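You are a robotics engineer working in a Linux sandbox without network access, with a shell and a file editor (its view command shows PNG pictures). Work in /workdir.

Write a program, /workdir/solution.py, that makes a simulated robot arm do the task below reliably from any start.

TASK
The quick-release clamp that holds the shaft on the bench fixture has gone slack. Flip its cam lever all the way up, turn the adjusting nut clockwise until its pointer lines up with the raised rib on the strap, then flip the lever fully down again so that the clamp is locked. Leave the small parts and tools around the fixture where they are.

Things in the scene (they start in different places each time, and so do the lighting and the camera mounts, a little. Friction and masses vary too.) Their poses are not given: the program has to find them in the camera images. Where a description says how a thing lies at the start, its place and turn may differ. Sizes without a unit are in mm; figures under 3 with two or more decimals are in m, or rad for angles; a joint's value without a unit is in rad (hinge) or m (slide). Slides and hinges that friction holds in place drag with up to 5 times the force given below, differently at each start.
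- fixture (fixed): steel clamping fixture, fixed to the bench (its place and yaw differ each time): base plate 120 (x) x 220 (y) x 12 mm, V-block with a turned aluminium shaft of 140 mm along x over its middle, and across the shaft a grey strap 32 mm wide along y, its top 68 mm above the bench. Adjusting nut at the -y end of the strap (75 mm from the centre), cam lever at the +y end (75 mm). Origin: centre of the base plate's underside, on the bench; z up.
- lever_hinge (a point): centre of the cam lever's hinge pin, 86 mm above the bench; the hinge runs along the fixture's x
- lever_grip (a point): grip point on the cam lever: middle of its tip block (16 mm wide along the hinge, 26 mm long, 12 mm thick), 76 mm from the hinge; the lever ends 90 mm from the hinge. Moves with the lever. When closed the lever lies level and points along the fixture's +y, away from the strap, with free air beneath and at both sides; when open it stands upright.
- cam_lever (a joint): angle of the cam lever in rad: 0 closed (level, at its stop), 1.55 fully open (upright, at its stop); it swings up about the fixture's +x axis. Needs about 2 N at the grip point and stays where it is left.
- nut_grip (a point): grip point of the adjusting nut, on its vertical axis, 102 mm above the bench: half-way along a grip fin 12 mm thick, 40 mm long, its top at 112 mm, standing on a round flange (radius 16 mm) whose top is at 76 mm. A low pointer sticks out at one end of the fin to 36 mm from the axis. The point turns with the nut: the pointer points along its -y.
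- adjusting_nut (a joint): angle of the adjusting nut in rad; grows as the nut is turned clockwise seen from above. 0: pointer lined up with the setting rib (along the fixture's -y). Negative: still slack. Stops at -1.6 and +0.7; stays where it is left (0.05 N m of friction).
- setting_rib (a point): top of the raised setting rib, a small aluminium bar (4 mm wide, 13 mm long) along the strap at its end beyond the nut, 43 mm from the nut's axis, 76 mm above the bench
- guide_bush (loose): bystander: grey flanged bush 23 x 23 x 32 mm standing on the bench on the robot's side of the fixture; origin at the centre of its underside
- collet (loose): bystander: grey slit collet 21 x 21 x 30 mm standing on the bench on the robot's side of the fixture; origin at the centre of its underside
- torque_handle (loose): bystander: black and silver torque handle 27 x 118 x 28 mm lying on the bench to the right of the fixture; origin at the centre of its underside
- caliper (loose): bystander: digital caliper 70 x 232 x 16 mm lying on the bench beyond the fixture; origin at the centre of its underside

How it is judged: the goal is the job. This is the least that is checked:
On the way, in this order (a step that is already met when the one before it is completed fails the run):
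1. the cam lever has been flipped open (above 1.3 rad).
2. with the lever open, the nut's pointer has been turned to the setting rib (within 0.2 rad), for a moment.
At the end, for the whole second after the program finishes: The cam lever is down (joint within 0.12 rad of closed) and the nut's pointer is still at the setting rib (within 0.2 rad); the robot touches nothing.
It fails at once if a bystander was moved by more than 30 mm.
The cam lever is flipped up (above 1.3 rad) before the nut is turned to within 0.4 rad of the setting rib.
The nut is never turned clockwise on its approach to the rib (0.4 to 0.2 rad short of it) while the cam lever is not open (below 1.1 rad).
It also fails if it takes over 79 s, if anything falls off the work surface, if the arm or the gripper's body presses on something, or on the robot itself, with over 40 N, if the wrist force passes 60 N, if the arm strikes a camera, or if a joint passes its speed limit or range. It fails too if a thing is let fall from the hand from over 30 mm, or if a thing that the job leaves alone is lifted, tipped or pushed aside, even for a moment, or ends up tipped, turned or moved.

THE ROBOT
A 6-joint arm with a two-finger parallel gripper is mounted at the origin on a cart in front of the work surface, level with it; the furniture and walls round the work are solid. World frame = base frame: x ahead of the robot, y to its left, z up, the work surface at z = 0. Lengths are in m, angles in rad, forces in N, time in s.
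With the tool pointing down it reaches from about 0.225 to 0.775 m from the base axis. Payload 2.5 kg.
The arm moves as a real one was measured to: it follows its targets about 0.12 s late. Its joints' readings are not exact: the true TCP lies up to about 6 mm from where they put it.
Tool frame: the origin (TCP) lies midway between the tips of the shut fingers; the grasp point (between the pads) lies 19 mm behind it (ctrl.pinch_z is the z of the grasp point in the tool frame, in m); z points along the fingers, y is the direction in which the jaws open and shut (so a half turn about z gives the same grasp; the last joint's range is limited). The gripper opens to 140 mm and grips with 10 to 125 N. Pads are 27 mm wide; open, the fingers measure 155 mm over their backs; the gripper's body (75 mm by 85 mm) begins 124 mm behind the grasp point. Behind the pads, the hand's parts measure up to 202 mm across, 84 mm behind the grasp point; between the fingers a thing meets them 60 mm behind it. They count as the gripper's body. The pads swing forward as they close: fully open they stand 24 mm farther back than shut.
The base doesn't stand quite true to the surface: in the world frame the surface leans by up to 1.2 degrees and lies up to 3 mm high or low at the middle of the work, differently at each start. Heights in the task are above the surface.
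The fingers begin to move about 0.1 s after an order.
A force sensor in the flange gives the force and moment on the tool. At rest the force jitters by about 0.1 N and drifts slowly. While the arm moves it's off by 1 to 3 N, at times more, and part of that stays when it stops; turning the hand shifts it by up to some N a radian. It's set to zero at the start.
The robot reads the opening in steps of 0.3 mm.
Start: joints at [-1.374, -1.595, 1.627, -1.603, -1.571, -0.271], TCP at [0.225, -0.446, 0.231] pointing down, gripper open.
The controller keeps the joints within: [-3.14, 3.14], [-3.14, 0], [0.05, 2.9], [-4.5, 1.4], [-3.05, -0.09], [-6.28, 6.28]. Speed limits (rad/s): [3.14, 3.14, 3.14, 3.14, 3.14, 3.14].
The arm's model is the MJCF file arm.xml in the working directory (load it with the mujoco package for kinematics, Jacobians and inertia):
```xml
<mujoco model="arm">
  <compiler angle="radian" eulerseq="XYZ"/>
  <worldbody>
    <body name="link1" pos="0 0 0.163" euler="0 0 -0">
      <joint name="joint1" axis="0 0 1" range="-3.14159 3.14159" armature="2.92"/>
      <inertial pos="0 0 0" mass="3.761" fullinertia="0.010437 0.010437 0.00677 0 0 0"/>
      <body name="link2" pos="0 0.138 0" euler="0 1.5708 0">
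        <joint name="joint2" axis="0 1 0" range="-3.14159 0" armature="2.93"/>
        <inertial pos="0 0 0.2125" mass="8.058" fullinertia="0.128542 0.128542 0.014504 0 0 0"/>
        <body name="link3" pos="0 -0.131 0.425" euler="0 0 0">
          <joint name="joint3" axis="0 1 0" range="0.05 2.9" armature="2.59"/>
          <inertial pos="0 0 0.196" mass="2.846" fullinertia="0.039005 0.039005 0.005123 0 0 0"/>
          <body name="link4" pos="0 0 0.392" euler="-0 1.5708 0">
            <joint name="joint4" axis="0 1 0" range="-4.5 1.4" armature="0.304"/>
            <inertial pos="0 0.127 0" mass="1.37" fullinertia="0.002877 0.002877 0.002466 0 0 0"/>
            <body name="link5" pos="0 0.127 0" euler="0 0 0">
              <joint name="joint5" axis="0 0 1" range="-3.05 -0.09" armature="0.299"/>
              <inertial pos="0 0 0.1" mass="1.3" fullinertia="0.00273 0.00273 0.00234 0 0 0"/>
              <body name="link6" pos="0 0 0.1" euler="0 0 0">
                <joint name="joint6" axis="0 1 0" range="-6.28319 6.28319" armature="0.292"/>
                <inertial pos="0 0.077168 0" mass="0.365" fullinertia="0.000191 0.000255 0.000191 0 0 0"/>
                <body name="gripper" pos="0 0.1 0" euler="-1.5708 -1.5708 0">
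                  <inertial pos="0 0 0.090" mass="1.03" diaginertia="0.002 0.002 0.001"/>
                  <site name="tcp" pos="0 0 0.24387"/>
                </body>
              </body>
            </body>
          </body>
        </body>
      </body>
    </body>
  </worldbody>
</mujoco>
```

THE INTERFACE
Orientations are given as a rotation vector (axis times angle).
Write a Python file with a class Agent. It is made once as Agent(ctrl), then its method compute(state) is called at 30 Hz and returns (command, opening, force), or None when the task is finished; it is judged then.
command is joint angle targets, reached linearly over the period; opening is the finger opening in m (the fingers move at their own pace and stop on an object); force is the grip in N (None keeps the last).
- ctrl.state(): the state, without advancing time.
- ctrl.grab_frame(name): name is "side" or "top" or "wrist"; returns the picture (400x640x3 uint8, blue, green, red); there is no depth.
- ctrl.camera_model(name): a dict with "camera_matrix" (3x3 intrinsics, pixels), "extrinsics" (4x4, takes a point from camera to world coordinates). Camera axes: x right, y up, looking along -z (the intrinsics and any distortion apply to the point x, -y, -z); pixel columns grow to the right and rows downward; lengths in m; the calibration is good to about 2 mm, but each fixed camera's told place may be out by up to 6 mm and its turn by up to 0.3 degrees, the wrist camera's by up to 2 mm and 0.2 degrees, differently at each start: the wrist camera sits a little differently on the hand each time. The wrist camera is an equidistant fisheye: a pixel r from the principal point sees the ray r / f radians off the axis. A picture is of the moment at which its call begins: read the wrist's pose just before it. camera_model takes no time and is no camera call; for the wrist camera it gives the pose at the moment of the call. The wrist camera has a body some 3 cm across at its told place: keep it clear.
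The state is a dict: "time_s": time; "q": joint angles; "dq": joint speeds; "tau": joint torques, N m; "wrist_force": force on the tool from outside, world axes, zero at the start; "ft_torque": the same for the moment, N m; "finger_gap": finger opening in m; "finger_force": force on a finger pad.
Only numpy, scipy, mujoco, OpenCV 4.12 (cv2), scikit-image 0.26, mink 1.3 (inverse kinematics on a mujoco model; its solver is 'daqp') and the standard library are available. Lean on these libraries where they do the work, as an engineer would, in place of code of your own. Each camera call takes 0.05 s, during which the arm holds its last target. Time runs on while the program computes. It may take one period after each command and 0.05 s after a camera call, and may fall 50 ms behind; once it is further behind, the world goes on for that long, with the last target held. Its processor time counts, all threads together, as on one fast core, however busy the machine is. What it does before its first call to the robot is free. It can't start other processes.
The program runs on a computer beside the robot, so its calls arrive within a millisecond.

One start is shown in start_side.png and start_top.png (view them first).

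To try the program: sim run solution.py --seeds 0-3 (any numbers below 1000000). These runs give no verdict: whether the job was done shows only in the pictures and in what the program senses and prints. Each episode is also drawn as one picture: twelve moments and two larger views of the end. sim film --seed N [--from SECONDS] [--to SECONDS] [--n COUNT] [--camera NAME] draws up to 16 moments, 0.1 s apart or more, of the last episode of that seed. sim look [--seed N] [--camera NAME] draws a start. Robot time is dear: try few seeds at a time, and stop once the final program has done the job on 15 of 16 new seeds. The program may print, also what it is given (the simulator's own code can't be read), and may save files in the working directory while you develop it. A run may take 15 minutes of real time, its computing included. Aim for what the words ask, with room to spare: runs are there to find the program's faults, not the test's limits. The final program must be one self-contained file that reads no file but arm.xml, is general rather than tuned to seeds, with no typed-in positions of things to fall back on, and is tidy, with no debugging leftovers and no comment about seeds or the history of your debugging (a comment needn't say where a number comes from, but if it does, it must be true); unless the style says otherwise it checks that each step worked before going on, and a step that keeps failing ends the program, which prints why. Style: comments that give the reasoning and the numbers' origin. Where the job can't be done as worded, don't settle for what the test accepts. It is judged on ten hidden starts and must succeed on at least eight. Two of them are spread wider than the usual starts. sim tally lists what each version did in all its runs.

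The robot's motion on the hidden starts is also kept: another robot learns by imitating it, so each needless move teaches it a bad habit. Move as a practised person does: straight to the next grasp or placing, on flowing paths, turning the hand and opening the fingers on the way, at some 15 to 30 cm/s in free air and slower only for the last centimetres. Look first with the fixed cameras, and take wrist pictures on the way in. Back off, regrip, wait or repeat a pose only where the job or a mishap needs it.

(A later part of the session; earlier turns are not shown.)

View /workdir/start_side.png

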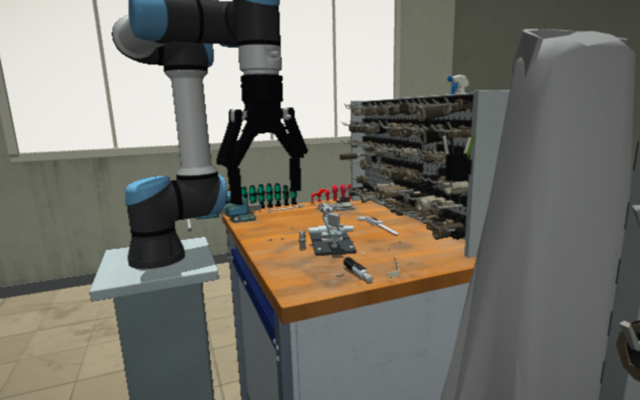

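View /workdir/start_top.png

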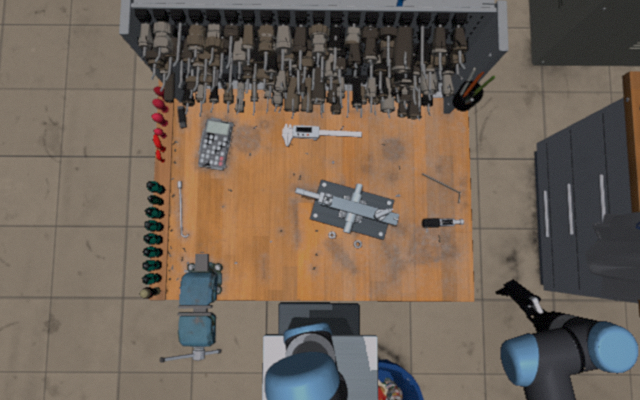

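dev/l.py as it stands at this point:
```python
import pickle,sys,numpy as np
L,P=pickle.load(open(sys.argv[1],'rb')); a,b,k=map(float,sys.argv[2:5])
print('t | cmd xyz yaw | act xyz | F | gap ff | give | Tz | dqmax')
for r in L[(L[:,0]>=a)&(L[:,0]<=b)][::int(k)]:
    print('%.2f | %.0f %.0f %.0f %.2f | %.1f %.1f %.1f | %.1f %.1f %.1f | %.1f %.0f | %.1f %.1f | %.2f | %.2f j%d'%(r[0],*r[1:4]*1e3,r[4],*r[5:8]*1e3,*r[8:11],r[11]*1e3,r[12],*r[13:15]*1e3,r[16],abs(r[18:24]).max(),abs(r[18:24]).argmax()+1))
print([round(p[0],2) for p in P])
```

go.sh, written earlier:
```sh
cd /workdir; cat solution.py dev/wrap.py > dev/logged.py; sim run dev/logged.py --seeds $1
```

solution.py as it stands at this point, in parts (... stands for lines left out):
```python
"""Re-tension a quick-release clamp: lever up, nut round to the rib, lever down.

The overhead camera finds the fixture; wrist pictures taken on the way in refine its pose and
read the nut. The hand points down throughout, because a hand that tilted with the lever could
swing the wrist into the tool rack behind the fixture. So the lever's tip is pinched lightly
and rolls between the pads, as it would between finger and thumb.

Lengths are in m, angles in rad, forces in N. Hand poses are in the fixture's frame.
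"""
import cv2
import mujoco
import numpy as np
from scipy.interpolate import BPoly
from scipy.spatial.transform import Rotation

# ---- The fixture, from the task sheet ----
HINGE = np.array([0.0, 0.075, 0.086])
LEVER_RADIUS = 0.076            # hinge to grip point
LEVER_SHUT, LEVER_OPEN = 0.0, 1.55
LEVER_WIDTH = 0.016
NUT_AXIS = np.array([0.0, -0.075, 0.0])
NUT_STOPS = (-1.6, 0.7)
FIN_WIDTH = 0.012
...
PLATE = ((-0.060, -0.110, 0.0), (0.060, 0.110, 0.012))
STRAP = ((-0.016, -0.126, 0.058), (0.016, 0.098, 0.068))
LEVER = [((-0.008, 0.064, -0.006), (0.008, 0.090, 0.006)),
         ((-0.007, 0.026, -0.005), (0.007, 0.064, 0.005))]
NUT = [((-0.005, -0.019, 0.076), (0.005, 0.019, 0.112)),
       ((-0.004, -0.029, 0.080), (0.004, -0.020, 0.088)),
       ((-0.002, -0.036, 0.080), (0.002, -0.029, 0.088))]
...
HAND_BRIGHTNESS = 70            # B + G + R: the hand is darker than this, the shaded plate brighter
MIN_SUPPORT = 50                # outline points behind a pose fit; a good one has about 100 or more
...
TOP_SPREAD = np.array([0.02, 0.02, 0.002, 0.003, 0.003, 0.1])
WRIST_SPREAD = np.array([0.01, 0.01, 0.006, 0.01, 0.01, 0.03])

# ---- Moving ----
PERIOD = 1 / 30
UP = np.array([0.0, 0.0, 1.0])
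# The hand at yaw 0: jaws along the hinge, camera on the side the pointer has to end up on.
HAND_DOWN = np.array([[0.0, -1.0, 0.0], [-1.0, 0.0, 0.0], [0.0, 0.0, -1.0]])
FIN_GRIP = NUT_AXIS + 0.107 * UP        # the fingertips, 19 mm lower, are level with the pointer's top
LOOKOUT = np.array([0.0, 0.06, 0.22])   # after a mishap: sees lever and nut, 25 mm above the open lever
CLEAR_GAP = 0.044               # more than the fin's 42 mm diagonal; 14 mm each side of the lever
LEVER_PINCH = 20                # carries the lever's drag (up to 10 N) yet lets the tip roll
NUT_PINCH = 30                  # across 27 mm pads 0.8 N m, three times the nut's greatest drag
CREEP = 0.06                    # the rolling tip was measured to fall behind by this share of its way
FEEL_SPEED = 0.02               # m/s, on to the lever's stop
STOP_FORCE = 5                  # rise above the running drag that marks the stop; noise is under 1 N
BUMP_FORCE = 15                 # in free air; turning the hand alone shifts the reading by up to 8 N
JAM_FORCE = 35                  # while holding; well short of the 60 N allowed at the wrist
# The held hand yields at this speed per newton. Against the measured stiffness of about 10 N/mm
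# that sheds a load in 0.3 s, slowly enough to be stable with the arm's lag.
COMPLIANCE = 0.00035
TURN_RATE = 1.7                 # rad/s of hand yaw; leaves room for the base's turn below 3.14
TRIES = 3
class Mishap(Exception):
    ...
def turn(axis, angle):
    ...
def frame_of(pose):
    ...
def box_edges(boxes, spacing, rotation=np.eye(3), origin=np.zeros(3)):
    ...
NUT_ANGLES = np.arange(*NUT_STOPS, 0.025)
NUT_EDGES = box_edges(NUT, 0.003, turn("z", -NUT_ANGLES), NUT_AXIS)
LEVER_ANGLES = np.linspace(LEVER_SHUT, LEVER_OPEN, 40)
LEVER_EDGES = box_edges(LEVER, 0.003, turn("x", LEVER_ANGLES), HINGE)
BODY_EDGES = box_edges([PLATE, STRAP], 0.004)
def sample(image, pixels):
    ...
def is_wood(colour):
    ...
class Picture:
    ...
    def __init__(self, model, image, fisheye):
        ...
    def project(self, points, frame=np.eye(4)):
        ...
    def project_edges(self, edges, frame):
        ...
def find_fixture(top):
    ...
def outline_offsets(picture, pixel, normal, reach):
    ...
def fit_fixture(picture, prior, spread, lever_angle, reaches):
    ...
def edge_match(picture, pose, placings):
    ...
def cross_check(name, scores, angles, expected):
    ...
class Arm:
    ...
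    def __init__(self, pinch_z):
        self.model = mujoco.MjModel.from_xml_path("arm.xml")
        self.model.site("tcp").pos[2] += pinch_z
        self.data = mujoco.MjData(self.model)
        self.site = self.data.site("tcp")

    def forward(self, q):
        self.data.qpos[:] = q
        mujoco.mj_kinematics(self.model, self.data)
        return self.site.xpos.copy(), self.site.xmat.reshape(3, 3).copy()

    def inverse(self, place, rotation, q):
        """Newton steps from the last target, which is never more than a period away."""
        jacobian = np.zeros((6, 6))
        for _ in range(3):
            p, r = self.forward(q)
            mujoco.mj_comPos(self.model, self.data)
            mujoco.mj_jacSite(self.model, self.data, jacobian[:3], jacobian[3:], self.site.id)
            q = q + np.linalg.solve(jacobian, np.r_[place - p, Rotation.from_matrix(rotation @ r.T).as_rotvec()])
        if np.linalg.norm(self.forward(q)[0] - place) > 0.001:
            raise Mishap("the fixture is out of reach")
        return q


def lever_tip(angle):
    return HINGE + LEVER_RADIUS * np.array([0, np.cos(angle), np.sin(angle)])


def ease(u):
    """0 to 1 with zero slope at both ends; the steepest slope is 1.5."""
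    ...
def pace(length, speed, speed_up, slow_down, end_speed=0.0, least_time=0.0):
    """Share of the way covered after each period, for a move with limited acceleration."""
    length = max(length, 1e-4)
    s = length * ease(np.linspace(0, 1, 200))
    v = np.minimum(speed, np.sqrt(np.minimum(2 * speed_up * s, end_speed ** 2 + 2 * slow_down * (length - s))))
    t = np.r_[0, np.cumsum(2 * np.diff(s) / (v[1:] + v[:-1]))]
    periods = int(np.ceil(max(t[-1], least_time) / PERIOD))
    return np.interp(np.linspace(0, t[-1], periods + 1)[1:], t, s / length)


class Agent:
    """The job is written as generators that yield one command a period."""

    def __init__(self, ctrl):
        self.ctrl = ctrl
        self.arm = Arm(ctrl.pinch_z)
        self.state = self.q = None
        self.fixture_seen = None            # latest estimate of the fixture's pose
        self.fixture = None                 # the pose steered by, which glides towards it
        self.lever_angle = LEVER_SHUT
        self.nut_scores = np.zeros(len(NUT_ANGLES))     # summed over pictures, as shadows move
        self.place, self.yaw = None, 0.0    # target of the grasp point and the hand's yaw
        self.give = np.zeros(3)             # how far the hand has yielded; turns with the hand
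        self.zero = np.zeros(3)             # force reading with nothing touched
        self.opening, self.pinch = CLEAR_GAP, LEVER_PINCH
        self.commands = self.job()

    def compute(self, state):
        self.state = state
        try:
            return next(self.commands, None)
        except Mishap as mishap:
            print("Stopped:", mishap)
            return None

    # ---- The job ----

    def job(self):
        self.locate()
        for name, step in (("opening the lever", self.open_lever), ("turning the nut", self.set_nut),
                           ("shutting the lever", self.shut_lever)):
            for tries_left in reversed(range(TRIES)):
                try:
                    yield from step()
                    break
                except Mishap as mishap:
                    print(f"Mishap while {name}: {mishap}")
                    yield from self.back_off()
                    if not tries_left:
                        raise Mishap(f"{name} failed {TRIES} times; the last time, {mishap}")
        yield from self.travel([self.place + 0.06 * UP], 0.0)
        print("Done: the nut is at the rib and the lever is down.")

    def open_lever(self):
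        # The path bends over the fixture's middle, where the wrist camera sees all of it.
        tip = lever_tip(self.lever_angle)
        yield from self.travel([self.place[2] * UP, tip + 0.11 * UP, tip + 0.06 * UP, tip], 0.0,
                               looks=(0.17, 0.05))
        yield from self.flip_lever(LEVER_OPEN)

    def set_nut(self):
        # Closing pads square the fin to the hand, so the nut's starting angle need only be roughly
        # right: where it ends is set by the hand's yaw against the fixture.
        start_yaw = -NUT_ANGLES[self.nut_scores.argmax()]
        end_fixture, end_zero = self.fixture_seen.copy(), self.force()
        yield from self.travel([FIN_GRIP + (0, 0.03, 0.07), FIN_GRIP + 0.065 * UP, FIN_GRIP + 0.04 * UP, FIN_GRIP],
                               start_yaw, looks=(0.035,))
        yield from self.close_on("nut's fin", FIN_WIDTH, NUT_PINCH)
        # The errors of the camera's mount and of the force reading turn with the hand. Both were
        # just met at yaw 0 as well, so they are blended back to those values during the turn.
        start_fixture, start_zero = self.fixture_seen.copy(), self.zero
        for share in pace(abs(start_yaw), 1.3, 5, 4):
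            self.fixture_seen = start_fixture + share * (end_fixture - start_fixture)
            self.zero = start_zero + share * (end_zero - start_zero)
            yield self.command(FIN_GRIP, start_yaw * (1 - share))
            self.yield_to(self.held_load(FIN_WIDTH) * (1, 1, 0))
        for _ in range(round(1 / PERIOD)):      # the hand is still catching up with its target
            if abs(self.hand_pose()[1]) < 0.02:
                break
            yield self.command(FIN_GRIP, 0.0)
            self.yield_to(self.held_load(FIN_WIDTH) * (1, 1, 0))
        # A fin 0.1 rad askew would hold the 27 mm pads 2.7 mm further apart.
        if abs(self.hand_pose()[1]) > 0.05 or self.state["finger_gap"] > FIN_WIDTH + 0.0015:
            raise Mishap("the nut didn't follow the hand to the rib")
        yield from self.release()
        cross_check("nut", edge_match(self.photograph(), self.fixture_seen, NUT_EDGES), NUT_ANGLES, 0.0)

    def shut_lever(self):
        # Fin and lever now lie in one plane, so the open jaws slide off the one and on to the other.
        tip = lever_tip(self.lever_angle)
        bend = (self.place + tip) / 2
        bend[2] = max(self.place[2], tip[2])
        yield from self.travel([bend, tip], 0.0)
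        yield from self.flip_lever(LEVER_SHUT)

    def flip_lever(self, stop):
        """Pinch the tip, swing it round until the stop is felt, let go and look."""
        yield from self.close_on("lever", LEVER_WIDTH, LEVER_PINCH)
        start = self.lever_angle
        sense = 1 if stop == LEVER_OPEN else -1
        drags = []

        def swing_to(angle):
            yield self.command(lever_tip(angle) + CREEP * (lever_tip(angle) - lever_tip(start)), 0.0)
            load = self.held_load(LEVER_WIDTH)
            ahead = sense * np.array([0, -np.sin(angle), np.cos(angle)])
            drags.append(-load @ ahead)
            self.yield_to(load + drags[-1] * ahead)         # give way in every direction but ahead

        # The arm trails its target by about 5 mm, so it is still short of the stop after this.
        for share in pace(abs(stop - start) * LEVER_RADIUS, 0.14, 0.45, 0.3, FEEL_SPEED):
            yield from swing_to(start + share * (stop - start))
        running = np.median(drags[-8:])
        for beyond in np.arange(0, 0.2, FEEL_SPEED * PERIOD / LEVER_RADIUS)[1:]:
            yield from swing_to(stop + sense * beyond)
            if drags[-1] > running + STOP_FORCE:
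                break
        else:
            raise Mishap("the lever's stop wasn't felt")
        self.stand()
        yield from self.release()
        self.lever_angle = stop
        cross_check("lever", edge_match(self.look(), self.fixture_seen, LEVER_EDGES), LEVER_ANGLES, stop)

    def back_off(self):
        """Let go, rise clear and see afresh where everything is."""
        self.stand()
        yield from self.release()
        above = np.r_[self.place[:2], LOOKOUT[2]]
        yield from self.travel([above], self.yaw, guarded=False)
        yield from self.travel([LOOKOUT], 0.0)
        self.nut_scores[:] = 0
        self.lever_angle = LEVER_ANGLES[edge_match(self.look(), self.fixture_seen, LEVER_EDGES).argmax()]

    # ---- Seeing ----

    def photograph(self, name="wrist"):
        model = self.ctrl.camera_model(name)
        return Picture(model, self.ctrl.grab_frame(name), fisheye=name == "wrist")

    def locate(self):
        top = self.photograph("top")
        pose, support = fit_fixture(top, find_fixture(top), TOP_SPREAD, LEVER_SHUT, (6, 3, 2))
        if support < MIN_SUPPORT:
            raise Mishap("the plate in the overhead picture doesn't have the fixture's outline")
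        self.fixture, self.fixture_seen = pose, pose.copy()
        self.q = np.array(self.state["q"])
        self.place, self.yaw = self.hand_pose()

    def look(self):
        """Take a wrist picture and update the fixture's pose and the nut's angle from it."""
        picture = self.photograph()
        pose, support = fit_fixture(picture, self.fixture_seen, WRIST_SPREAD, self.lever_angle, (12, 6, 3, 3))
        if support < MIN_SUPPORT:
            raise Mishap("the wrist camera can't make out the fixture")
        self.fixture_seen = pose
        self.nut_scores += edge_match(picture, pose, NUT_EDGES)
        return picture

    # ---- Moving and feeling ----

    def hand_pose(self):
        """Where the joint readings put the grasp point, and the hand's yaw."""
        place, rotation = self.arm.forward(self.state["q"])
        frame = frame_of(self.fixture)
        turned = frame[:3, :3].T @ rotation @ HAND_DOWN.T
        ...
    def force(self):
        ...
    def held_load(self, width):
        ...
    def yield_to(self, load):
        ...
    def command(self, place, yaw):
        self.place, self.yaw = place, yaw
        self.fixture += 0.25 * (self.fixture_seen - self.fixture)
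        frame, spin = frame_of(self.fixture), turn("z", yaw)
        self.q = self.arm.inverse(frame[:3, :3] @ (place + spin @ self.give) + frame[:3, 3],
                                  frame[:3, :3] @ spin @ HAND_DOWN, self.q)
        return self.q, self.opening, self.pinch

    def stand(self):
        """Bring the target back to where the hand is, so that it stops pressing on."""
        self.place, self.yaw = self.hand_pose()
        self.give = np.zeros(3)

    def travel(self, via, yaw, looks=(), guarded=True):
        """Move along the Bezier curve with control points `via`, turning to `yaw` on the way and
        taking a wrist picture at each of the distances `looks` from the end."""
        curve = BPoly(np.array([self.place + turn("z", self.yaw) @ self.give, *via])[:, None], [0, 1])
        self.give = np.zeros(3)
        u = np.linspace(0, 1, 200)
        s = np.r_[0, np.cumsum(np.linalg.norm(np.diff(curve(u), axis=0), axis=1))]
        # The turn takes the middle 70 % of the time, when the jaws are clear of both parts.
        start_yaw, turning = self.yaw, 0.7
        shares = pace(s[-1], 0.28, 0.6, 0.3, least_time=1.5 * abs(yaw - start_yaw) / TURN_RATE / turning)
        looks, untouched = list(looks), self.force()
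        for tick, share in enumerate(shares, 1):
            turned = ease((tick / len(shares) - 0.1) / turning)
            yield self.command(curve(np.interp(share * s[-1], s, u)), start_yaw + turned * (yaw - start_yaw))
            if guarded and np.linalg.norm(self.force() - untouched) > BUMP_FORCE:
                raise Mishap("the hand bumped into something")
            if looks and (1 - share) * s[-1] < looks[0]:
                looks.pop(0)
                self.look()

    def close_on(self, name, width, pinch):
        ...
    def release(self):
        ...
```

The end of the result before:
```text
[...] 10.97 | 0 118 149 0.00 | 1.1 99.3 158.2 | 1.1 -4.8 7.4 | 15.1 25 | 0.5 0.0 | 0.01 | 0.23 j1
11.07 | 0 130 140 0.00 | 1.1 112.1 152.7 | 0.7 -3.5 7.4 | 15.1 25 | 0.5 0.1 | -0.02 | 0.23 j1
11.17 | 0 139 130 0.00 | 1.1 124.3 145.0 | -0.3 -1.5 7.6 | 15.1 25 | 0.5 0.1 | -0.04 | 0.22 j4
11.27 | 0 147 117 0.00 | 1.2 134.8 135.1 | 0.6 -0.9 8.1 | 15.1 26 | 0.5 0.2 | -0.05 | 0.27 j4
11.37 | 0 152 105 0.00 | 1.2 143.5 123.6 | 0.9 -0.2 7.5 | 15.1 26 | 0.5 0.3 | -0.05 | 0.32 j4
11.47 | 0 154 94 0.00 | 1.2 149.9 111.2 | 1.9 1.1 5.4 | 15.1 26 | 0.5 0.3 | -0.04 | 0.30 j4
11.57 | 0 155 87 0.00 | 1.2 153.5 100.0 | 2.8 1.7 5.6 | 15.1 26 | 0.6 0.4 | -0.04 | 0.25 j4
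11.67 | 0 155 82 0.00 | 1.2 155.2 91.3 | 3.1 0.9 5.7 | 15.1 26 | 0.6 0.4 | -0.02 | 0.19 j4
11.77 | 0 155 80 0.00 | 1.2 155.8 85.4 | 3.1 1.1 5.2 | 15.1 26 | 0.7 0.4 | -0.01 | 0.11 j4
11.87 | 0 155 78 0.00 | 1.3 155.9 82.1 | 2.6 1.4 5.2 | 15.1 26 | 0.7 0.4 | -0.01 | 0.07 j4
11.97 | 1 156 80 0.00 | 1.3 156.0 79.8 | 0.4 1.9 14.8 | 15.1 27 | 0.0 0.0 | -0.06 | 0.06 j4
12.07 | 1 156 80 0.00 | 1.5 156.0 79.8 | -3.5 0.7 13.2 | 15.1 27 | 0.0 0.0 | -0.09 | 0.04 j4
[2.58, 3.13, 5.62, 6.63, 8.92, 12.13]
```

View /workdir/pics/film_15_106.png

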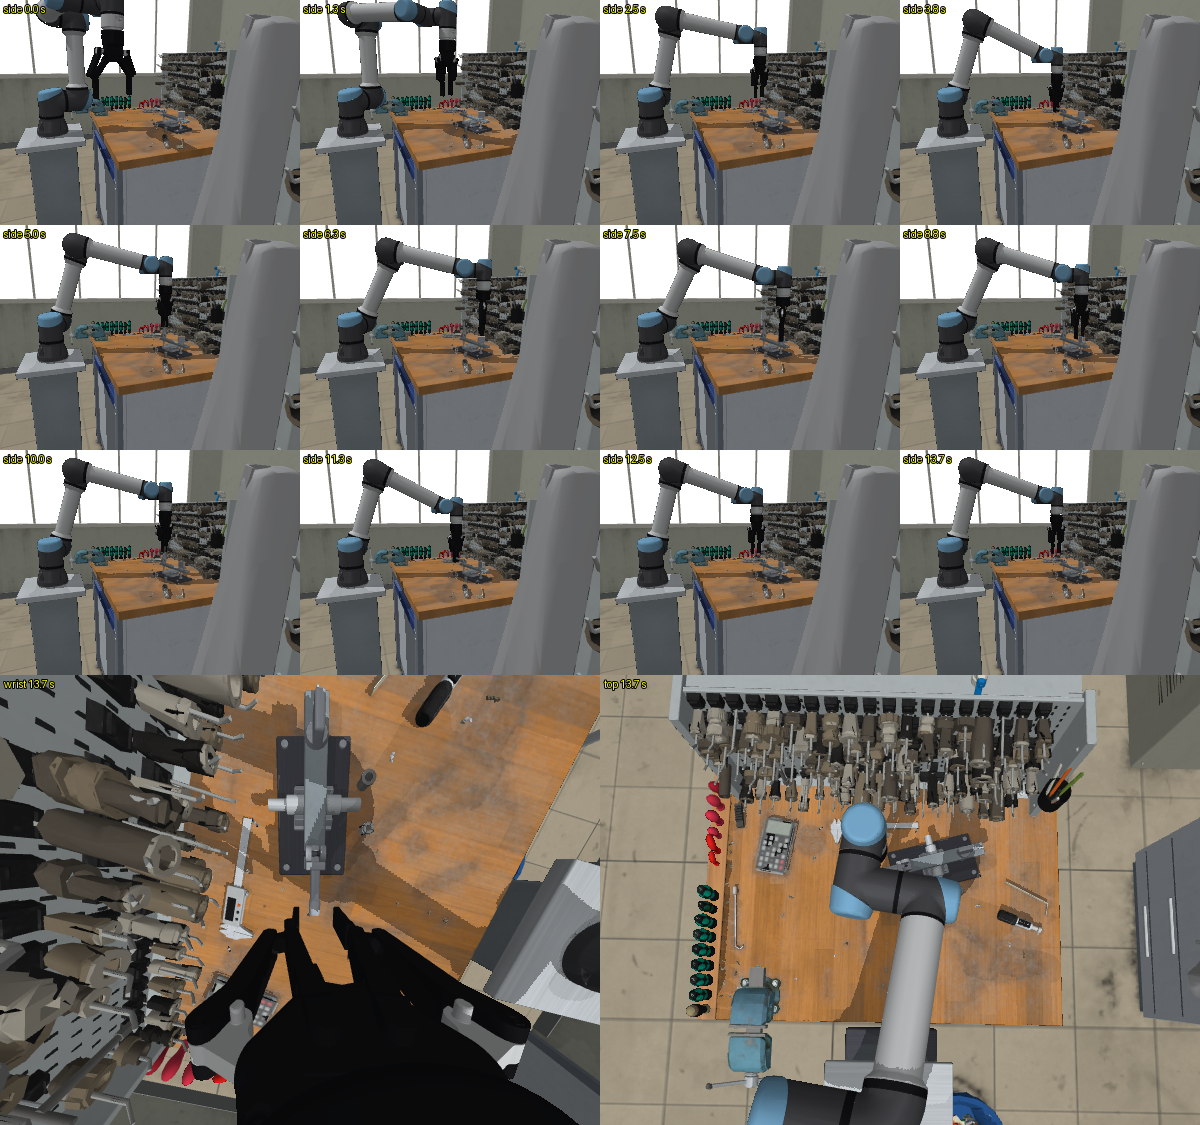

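```bash
cd /workdir; python - <<'E'
s=open('solution.py').read()
def rep(a,b):
    global s
    assert s.count(a)==1,(a,s.count(a)); s=s.replace(a,b)
rep("read the nut. The hand points down throughout, because a hand that tilted with the lever could\nswing the wrist into the tool rack behind the fixture. So the lever's tip is pinched lightly\nand rolls between the pads, as it would between finger and thumb.",
    "read the nut. The hand stays upright at the lever, because tilting with it could swing the wrist\ninto the tool rack behind the fixture. So the lever's tip is pinched lightly and rolls between\nthe pads, as it would between finger and thumb.")
rep("import cv2\nimport mujoco","import cv2\nimport mink\nimport mujoco")
rep("LOOKOUT = np.array([0.0, 0.06, 0.22])   # after a mishap: sees lever and nut, 25 mm above the open lever\n",
"""LOOKOUT = np.array([0.0, 0.06, 0.22])   # after a mishap: sees lever and nut, 25 mm above the open lever
# A slack pointer turns the camera (70 mm off the hand's axis, 204 mm up) towards the rack.
# Leaning the hand away from the pointer by this much halves that overhang.
NUT_LEAN = 0.17
""")
rep("LEVER_PINCH = 20                # carries the lever's drag (up to 10 N) yet lets the tip roll\n",
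    "LEVER_DRAG = 10                 # the most it can be: 5 times the sheet's 2 N\nLEVER_PINCH = 20                # carries that drag, yet lets the tip roll\n")
a=s.index("        self.model = mujoco");b=s.index("def lever_tip")
s=s[:a]+'''        model = mujoco.MjModel.from_xml_path("arm.xml")
        model.site("tcp").pos[2] += pinch_z
        self.configuration = mink.Configuration(model)
        self.task = mink.FrameTask("tcp", "site", position_cost=1.0, orientation_cost=1.0)
        self.limits = [mink.ConfigurationLimit(model)]

    def forward(self, q):
        self.configuration.update(np.array(q))
        pose = self.configuration.get_transform_frame_to_world("tcp", "site")
        return pose.translation(), pose.rotation().as_matrix()

    def inverse(self, place, rotation, q):
        """Starts from the last target; that is only a period away, so three steps are enough."""
        self.configuration.update(q)
        self.task.set_target(mink.SE3.from_rotation_and_translation(mink.SO3.from_matrix(rotation), place))
        for _ in range(3):
            velocity = mink.solve_ik(self.configuration, [self.task], PERIOD, "daqp", 1e-6, limits=self.limits)
            self.configuration.integrate_inplace(velocity, PERIOD)
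        if np.linalg.norm(self.task.compute_error(self.configuration)) > 0.001:
            raise Mishap("the fixture is out of reach")
        return self.configuration.q


'''+s[b:]
rep("        self.give = np.zeros(3)             # how far","        self.lean = 0.0                     # of the hand about its jaws' axis, away from the camera\n        self.give = np.zeros(3)             # how far")
rep("frame[:3, :3] @ spin @ HAND_DOWN, self.q)",'frame[:3, :3] @ spin @ turn("x", -self.lean) @ HAND_DOWN, self.q)')
rep('''    def travel(self, via, yaw, looks=(), guarded=True):
        """Move along the Bezier curve with control points `via`, turning to `yaw` on the way and
        taking a wrist picture at each of the distances `looks` from the end."""''','''    def travel(self, via, yaw=0.0, lean=0.0, looks=(), guarded=True):
        """Move along the Bezier curve with control points `via`, turning to `yaw` and `lean` on the
        way and taking a wrist picture at each of the distances `looks` from the end."""''')
rep("start_yaw, turning = self.yaw, 0.7","start_yaw, start_lean, turning = self.yaw, self.lean, 0.7")
rep("            yield self.command(curve(","            self.lean = start_lean + turned * (lean - start_lean)\n            yield self.command(curve(")
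rep("[self.place + 0.06 * UP], 0.0)","[self.place + 0.06 * UP])")
rep("""tip + 0.06 * UP, tip], 0.0,
                               looks=(0.17, 0.05))""","tip + 0.06 * UP, tip], looks=(0.17, 0.05))")
rep("[bend, tip], 0.0)","[bend, tip])")
rep("[above], self.yaw, guarded","[above], self.yaw, self.lean, guarded")
rep("[LOOKOUT], 0.0)","[LOOKOUT])")
rep("start_yaw, looks=(0.035,))","start_yaw, NUT_LEAN, looks=(0.035,))")
rep("    def set_nut(self):\n","    def set_nut(self):\n        if self.lever_angle < LEVER_OPEN - 0.15:        # knocked down in a mishap\n            yield from self.open_lever()\n")
rep("end_fixture, end_zero = self.fixture_seen.copy(), self.force()","end_axis, end_zero = self.nut_seen(), self.force()")
rep("""        start_fixture, start_zero = self.fixture_seen.copy(), self.zero
""","""        start_origin, start_zero = self.fixture_seen[:2].copy(), self.zero
        shift = end_axis - self.nut_seen()
""")
rep("self.fixture_seen = start_fixture + share * (end_fixture - start_fixture)","self.fixture_seen[:2] = start_origin + share * shift")
s=s.replace("self.held_load(FIN_WIDTH) * (1, 1, 0))","self.held_load(FIN_WIDTH))")
rep("""    # ---- Moving and feeling ----
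""",'''    def nut_seen(self):
        """World x and y of the nut's fin by the latest estimate."""
        return (frame_of(self.fixture_seen) @ np.r_[FIN_GRIP, 1])[:2]

    # ---- Moving and feeling ----
''')
a=s.index("        # The arm trails its target");b=s.index("            if drags[-1] > running")
s=s[:a]+'''        # Briskly to 3 mm short of the stop, then slowly to at most 15 mm beyond where it should be.
        brisk = max(abs(stop - start) - 0.04, 0.0)
        for share in pace(brisk * LEVER_RADIUS, 0.14, 0.45, 0.3, FEEL_SPEED):
            yield from swing_to(start + sense * share * brisk)
        running = np.median(drags[-8:]) if brisk > 0.3 else LEVER_DRAG      # too short a swing can't tell
        for swung in np.arange(brisk, brisk + 0.24, FEEL_SPEED * PERIOD / LEVER_RADIUS)[1:]:
            yield from swing_to(start + sense * swung)
'''+s[b:]
open('solution.py','w').write(s)
E
bash dev/go.sh 106,130,2,3
```

```text
seed 106: ran (13.98 s)
  peaks (forces smoothed over 0.04 s; joint_speed as a share of its limit): {'wrist_N': 18.17, 'joint_speed': 0.59}
  printed:
      see lever 1.51 score 0.49 lead 0.00
      see nut 0.02 score 0.53 lead 0.00
      see lever 0.00 score 0.49 lead 0.00
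    Done: the nut is at the rib and the lever is down.
    data/s_1799221517_0.652.pkl [ 0.652 -0.107 -0.     0.01  -0.019  0.264] nut0 -1.05
seed 130: ran (13.85 s)
  peaks (forces smoothed over 0.04 s; joint_speed as a share of its limit): {'wrist_N': 18.72, 'joint_speed': 0.57}
  printed:
      see lever 1.43 score 0.45 lead 0.01
      see nut 0.02 score 0.53 lead 0.00
      see lever 0.00 score 0.44 lead 0.00
    Done: the nut is at the rib and the lever is down.
    data/s_1799221518_0.464.pkl [ 0.464 -0.18  -0.001  0.006 -0.005 -0.62 ] nut0 -0.95
seed 2: ran (14.12 s)
  peaks (forces smoothed over 0.04 s; joint_speed as a share of its limit): {'wrist_N': 21.83, 'joint_speed': 0.53}
  printed:
      see lever 1.51 score 0.56 lead 0.00
      see nut 0.05 score 0.54 lead 0.00
      see lever 0.00 score 0.52 lead 0.00
    Done: the nut is at the rib and the lever is down.
    data/s_1799221522_0.539.pkl [ 0.539  0.042 -0.002  0.011 -0.004 -0.314] nut0 -0.90
seed 3: ran (13.75 s)
  peaks (forces smoothed over 0.04 s; joint_speed as a share of its limit): {'wrist_N': 21.58, 'joint_speed': 0.4}
  printed:
      see lever 1.43 score 0.41 lead 0.02
      see nut 0.02 score 0.52 lead 0.00
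      see lever 0.00 score 0.51 lead 0.00
    Done: the nut is at the rib and the lever is down.
    data/s_1799221517_0.517.pkl [ 0.517 -0.001 -0.004  0.006 -0.025 -0.189] nut0 -0.58
seed 2 drawn, picture: /workdir/pics/film_19_2.png
seed 3 drawn, picture: /workdir/pics/film_19_3.png
seed 106 drawn, picture: /workdir/pics/film_19_106.png
seed 130 drawn, picture: /workdir/pics/film_19_130.png
4 run
```

```bash
cd /workdir; python dev/l.py data/s_*0.517.pkl 4.7 5.7 1;  python dev/l.py data/s_*0.464.pkl 4.2 5.4 2; cat > dev/v2.py <<'E'
import sys,pickle; sys.path.insert(0,'.')
from solution import *
R=[]
for f in sys.argv[1:]:
    L,PP=pickle.load(open(f,'rb')); I=[]
    for k,rows,c in ((2,LEVER_EDGES[-1],[0,.075,.14]),(4,box_edges(NUT,.003,origin=NUT_AXIS),[0,-.09,.09]),(5,LEVER_EDGES[0],[0,.13,.086])):
        t,K,E,im,s,la=PP[k]
        P=Picture({'camera_matrix':K,'extrinsics':E},im,True); s2,n=fit_fixture(P,s,WRIST_SPREAD,la,(12,6,3,3)); F=frame_of(s2)
        u=np.round(P.project(np.array(c),F)); r=48;z=5
        im=cv2.resize(cv2.convertScaleAbs(cv2.getRectSubPix(im,(2*r+1,2*r+1),tuple(u)),alpha=1.4),None,fx=z,fy=z,interpolation=cv2.INTER_CUBIC)
        p,_,fc=P.project_edges(rows,F)
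        for a in p[fc>0]: cv2.circle(im,tuple(int(x) for x in (a-u+r+.5)*z),1,(0,0,255),-1)
        I.append(im)
    R.append(np.vstack(I))
cv2.imwrite('data/w.png',np.hstack(R))
E
python dev/v2.py data/s_17992215*
```

View /workdir/data/w.png

```text
t | cmd xyz yaw | act xyz | F | gap ff | give | Tz | dqmax
4.72 | 0 86 165 0.00 | 0.2 100.7 159.8 | -2.3 3.7 -4.3 | 15.1 24 | 0.5 -0.1 | 0.01 | 0.22 j1
4.75 | 0 83 166 0.00 | 0.1 97.1 161.2 | -1.9 3.2 -4.1 | 15.1 24 | 0.5 -0.1 | 0.02 | 0.21 j1
4.78 | 0 81 166 0.00 | 0.1 93.6 162.4 | -2.2 2.6 -3.7 | 15.1 24 | 0.5 -0.1 | 0.02 | 0.20 j1
4.82 | 0 79 166 0.00 | 0.1 90.4 163.3 | -2.9 3.9 -3.6 | 15.1 24 | 0.5 -0.1 | 0.03 | 0.18 j1
4.85 | 0 77 166 0.00 | 0.1 87.5 164.0 | -2.7 3.9 -4.3 | 15.1 24 | 0.5 -0.1 | 0.03 | 0.16 j1
4.88 | 0 76 166 0.00 | 0.1 84.9 164.6 | -2.6 3.8 -3.3 | 15.1 24 | 0.5 -0.1 | 0.03 | 0.14 j6
4.92 | 0 75 166 0.00 | 0.1 82.6 165.0 | -2.5 3.4 -3.5 | 15.1 24 | 0.4 -0.1 | 0.03 | 0.13 j1
4.95 | 0 75 166 0.00 | 0.0 80.7 165.3 | -3.2 3.4 -2.9 | 15.1 24 | 0.4 -0.1 | 0.02 | 0.11 j1
4.98 | 0 74 166 0.00 | 0.0 79.0 165.5 | -2.8 3.6 -3.2 | 15.1 24 | 0.4 -0.1 | 0.03 | 0.09 j1
5.02 | 0 73 167 0.00 | 0.0 77.7 165.6 | -1.9 3.6 -2.8 | 15.1 24 | 0.4 -0.1 | 0.02 | 0.07 j6
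5.05 | 0 73 167 0.00 | 0.0 76.6 165.7 | -1.5 3.6 -2.6 | 15.1 24 | 0.4 -0.1 | 0.02 | 0.06 j1
5.08 | 0 72 167 0.00 | 0.0 75.7 165.8 | -1.1 3.5 -2.1 | 15.1 24 | 0.4 -0.1 | 0.03 | 0.05 j1
5.12 | 0 71 167 0.00 | 0.0 74.9 165.9 | -1.1 3.8 -1.8 | 15.1 24 | 0.4 -0.1 | 0.02 | 0.05 j1
5.15 | 0 70 167 0.00 | 0.0 74.1 165.9 | -1.6 4.0 -1.9 | 15.1 24 | 0.4 -0.1 | 0.03 | 0.05 j1
5.18 | 0 70 167 0.00 | 0.0 73.4 165.9 | -1.8 4.0 -1.8 | 15.1 24 | 0.3 -0.1 | 0.02 | 0.04 j1
5.22 | 0 69 167 0.00 | -0.0 72.6 166.0 | -2.1 3.9 -1.5 | 15.1 24 | 0.3 -0.1 | 0.02 | 0.04 j6
5.25 | 0 68 167 0.00 | -0.0 71.9 166.0 | -1.9 4.0 -1.1 | 15.1 24 | 0.3 -0.1 | 0.03 | 0.05 j1
5.28 | 0 68 167 0.00 | -0.0 71.2 166.0 | -1.8 4.1 -1.5 | 15.1 24 | 0.3 -0.1 | 0.03 | 0.04 j6
5.32 | -0 71 166 0.00 | -0.0 70.7 166.0 | -1.3 9.9 -1.4 | 15.1 24 | 0.0 0.0 | 0.05 | 0.04 j5
5.35 | -0 71 166 0.00 | -0.0 70.5 166.0 | -0.6 13.6 -2.3 | 15.1 24 | 0.0 0.0 | 0.06 | 0.04 j6
5.38 | -0 71 166 0.00 | -0.1 70.7 166.0 | -0.3 10.8 -1.4 | 15.1 24 | 0.0 0.0 | 0.04 | 0.02 j5
5.42 | -0 71 166 0.00 | -0.1 70.9 166.0 | -0.3 7.8 -1.1 | 15.1 24 | 0.0 0.0 | 0.03 | 0.03 j5
5.45 | -0 71 166 0.00 | -0.1 70.6 165.9 | 0.8 -0.7 -0.1 | 21.2 0 | 0.0 0.0 | 0.01 | 0.06 j5
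5.48 | -0 70 166 0.00 | 0.1 70.7 165.8 | 0.6 -0.7 -0.2 | 29.1 0 | 0.0 0.0 | 0.00 | 0.01 j6
5.57 | -0 69 166 0.00 | 0.2 71.1 165.6 | 0.6 -0.2 -0.4 | 43.7 0 | 0.0 0.0 | 0.01 | 0.00 j5
5.60 | -0 68 166 0.00 | 0.3 71.1 165.5 | 0.8 -0.3 -0.4 | 44.0 0 | 0.0 0.0 | 0.01 | 0.02 j2
5.63 | -0 66 166 0.00 | 0.3 70.9 165.5 | 0.8 -0.1 -0.5 | 44.0 0 | 0.0 0.0 | 0.00 | 0.03 j1
5.67 | -0 63 167 0.00 | 0.3 70.4 165.6 | 0.4 0.1 -0.0 | 44.0 0 | 0.0 0.0 | 0.01 | 0.06 j1
5.70 | -0 59 167 0.01 | 0.2 69.3 165.8 | 0.2 0.7 -0.1 | 44.0 0 | 0.0 0.0 | 0.01 | 0.09 j6
[2.35, 2.9, 5.48, 6.47, 8.28, 11.6]
t | cmd xyz yaw | act xyz | F | gap ff | give | Tz | dqmax
4.22 | 0 99 161 0.00 | 2.3 116.5 151.1 | -0.4 2.4 -5.6 | 15.1 25 | 2.4 -0.1 | -0.15 | 0.22 j6
4.28 | 0 92 164 0.00 | 2.3 108.5 156.1 | -0.3 2.8 -5.2 | 15.1 25 | 2.4 -0.1 | -0.14 | 0.23 j6
4.35 | 0 86 165 0.00 | 2.3 100.6 159.8 | -1.8 3.2 -4.6 | 15.1 25 | 2.4 -0.1 | -0.15 | 0.22 j1
4.42 | 0 81 166 0.00 | 2.2 93.5 162.3 | -0.9 3.2 -5.0 | 15.1 25 | 2.4 -0.1 | -0.11 | 0.19 j1
4.48 | 0 77 166 0.00 | 2.2 87.5 164.0 | -2.0 3.7 -3.7 | 15.1 25 | 2.4 -0.1 | -0.13 | 0.16 j1
4.55 | 0 75 166 0.00 | 2.2 82.6 164.9 | -2.4 4.2 -2.7 | 15.1 25 | 2.4 -0.1 | -0.14 | 0.13 j6
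4.62 | 0 74 166 0.00 | 2.2 79.0 165.4 | -2.0 4.1 -2.7 | 15.1 26 | 2.4 -0.1 | -0.13 | 0.09 j6
4.68 | 0 73 167 0.00 | 2.2 76.6 165.6 | -2.1 4.2 -1.7 | 15.1 26 | 2.4 -0.1 | -0.12 | 0.06 j6
4.75 | 0 71 167 0.00 | 2.2 74.9 165.8 | -1.8 4.4 -1.3 | 15.1 26 | 2.4 -0.1 | -0.13 | 0.05 j6
4.82 | 0 70 167 0.00 | 2.2 73.4 165.8 | -2.5 4.4 -0.4 | 15.1 26 | 2.4 -0.1 | -0.12 | 0.04 j1
4.88 | 0 68 167 0.00 | 2.2 71.9 165.9 | -2.0 4.0 -0.5 | 15.1 26 | 2.4 -0.1 | -0.12 | 0.04 j6
4.95 | 2 71 166 0.00 | 2.2 70.7 165.9 | -2.2 9.7 -0.8 | 15.1 26 | 0.0 0.0 | -0.14 | 0.04 j5
5.02 | 2 71 166 0.00 | 2.1 70.6 165.9 | -1.6 10.6 -1.0 | 15.1 26 | 0.0 0.0 | -0.15 | 0.02 j1
5.08 | 2 71 166 0.00 | 2.1 70.5 165.8 | -1.8 -1.4 0.6 | 20.9 0 | 0.0 0.0 | -0.07 | 0.06 j5
5.20 | 2 69 166 0.00 | 2.1 71.0 165.7 | -1.4 -0.9 0.2 | 43.7 0 | 0.0 0.0 | -0.06 | 0.00 j3
5.27 | 2 66 166 0.00 | 2.0 70.8 165.7 | -1.6 -0.7 0.6 | 44.0 0 | 0.0 0.0 | -0.06 | 0.04 j6
5.33 | 2 59 167 0.01 | 2.0 69.2 165.9 | -1.3 -0.3 0.5 | 44.0 0 | 0.0 0.0 | -0.04 | 0.09 j6
5.40 | 2 50 168 0.04 | 2.0 65.4 166.3 | -1.0 -0.3 -0.1 | 44.0 0 | 0.0 0.0 | -0.08 | 0.24 j6
[1.78, 2.33, 5.12, 6.1, 8.28, 11.7]
```

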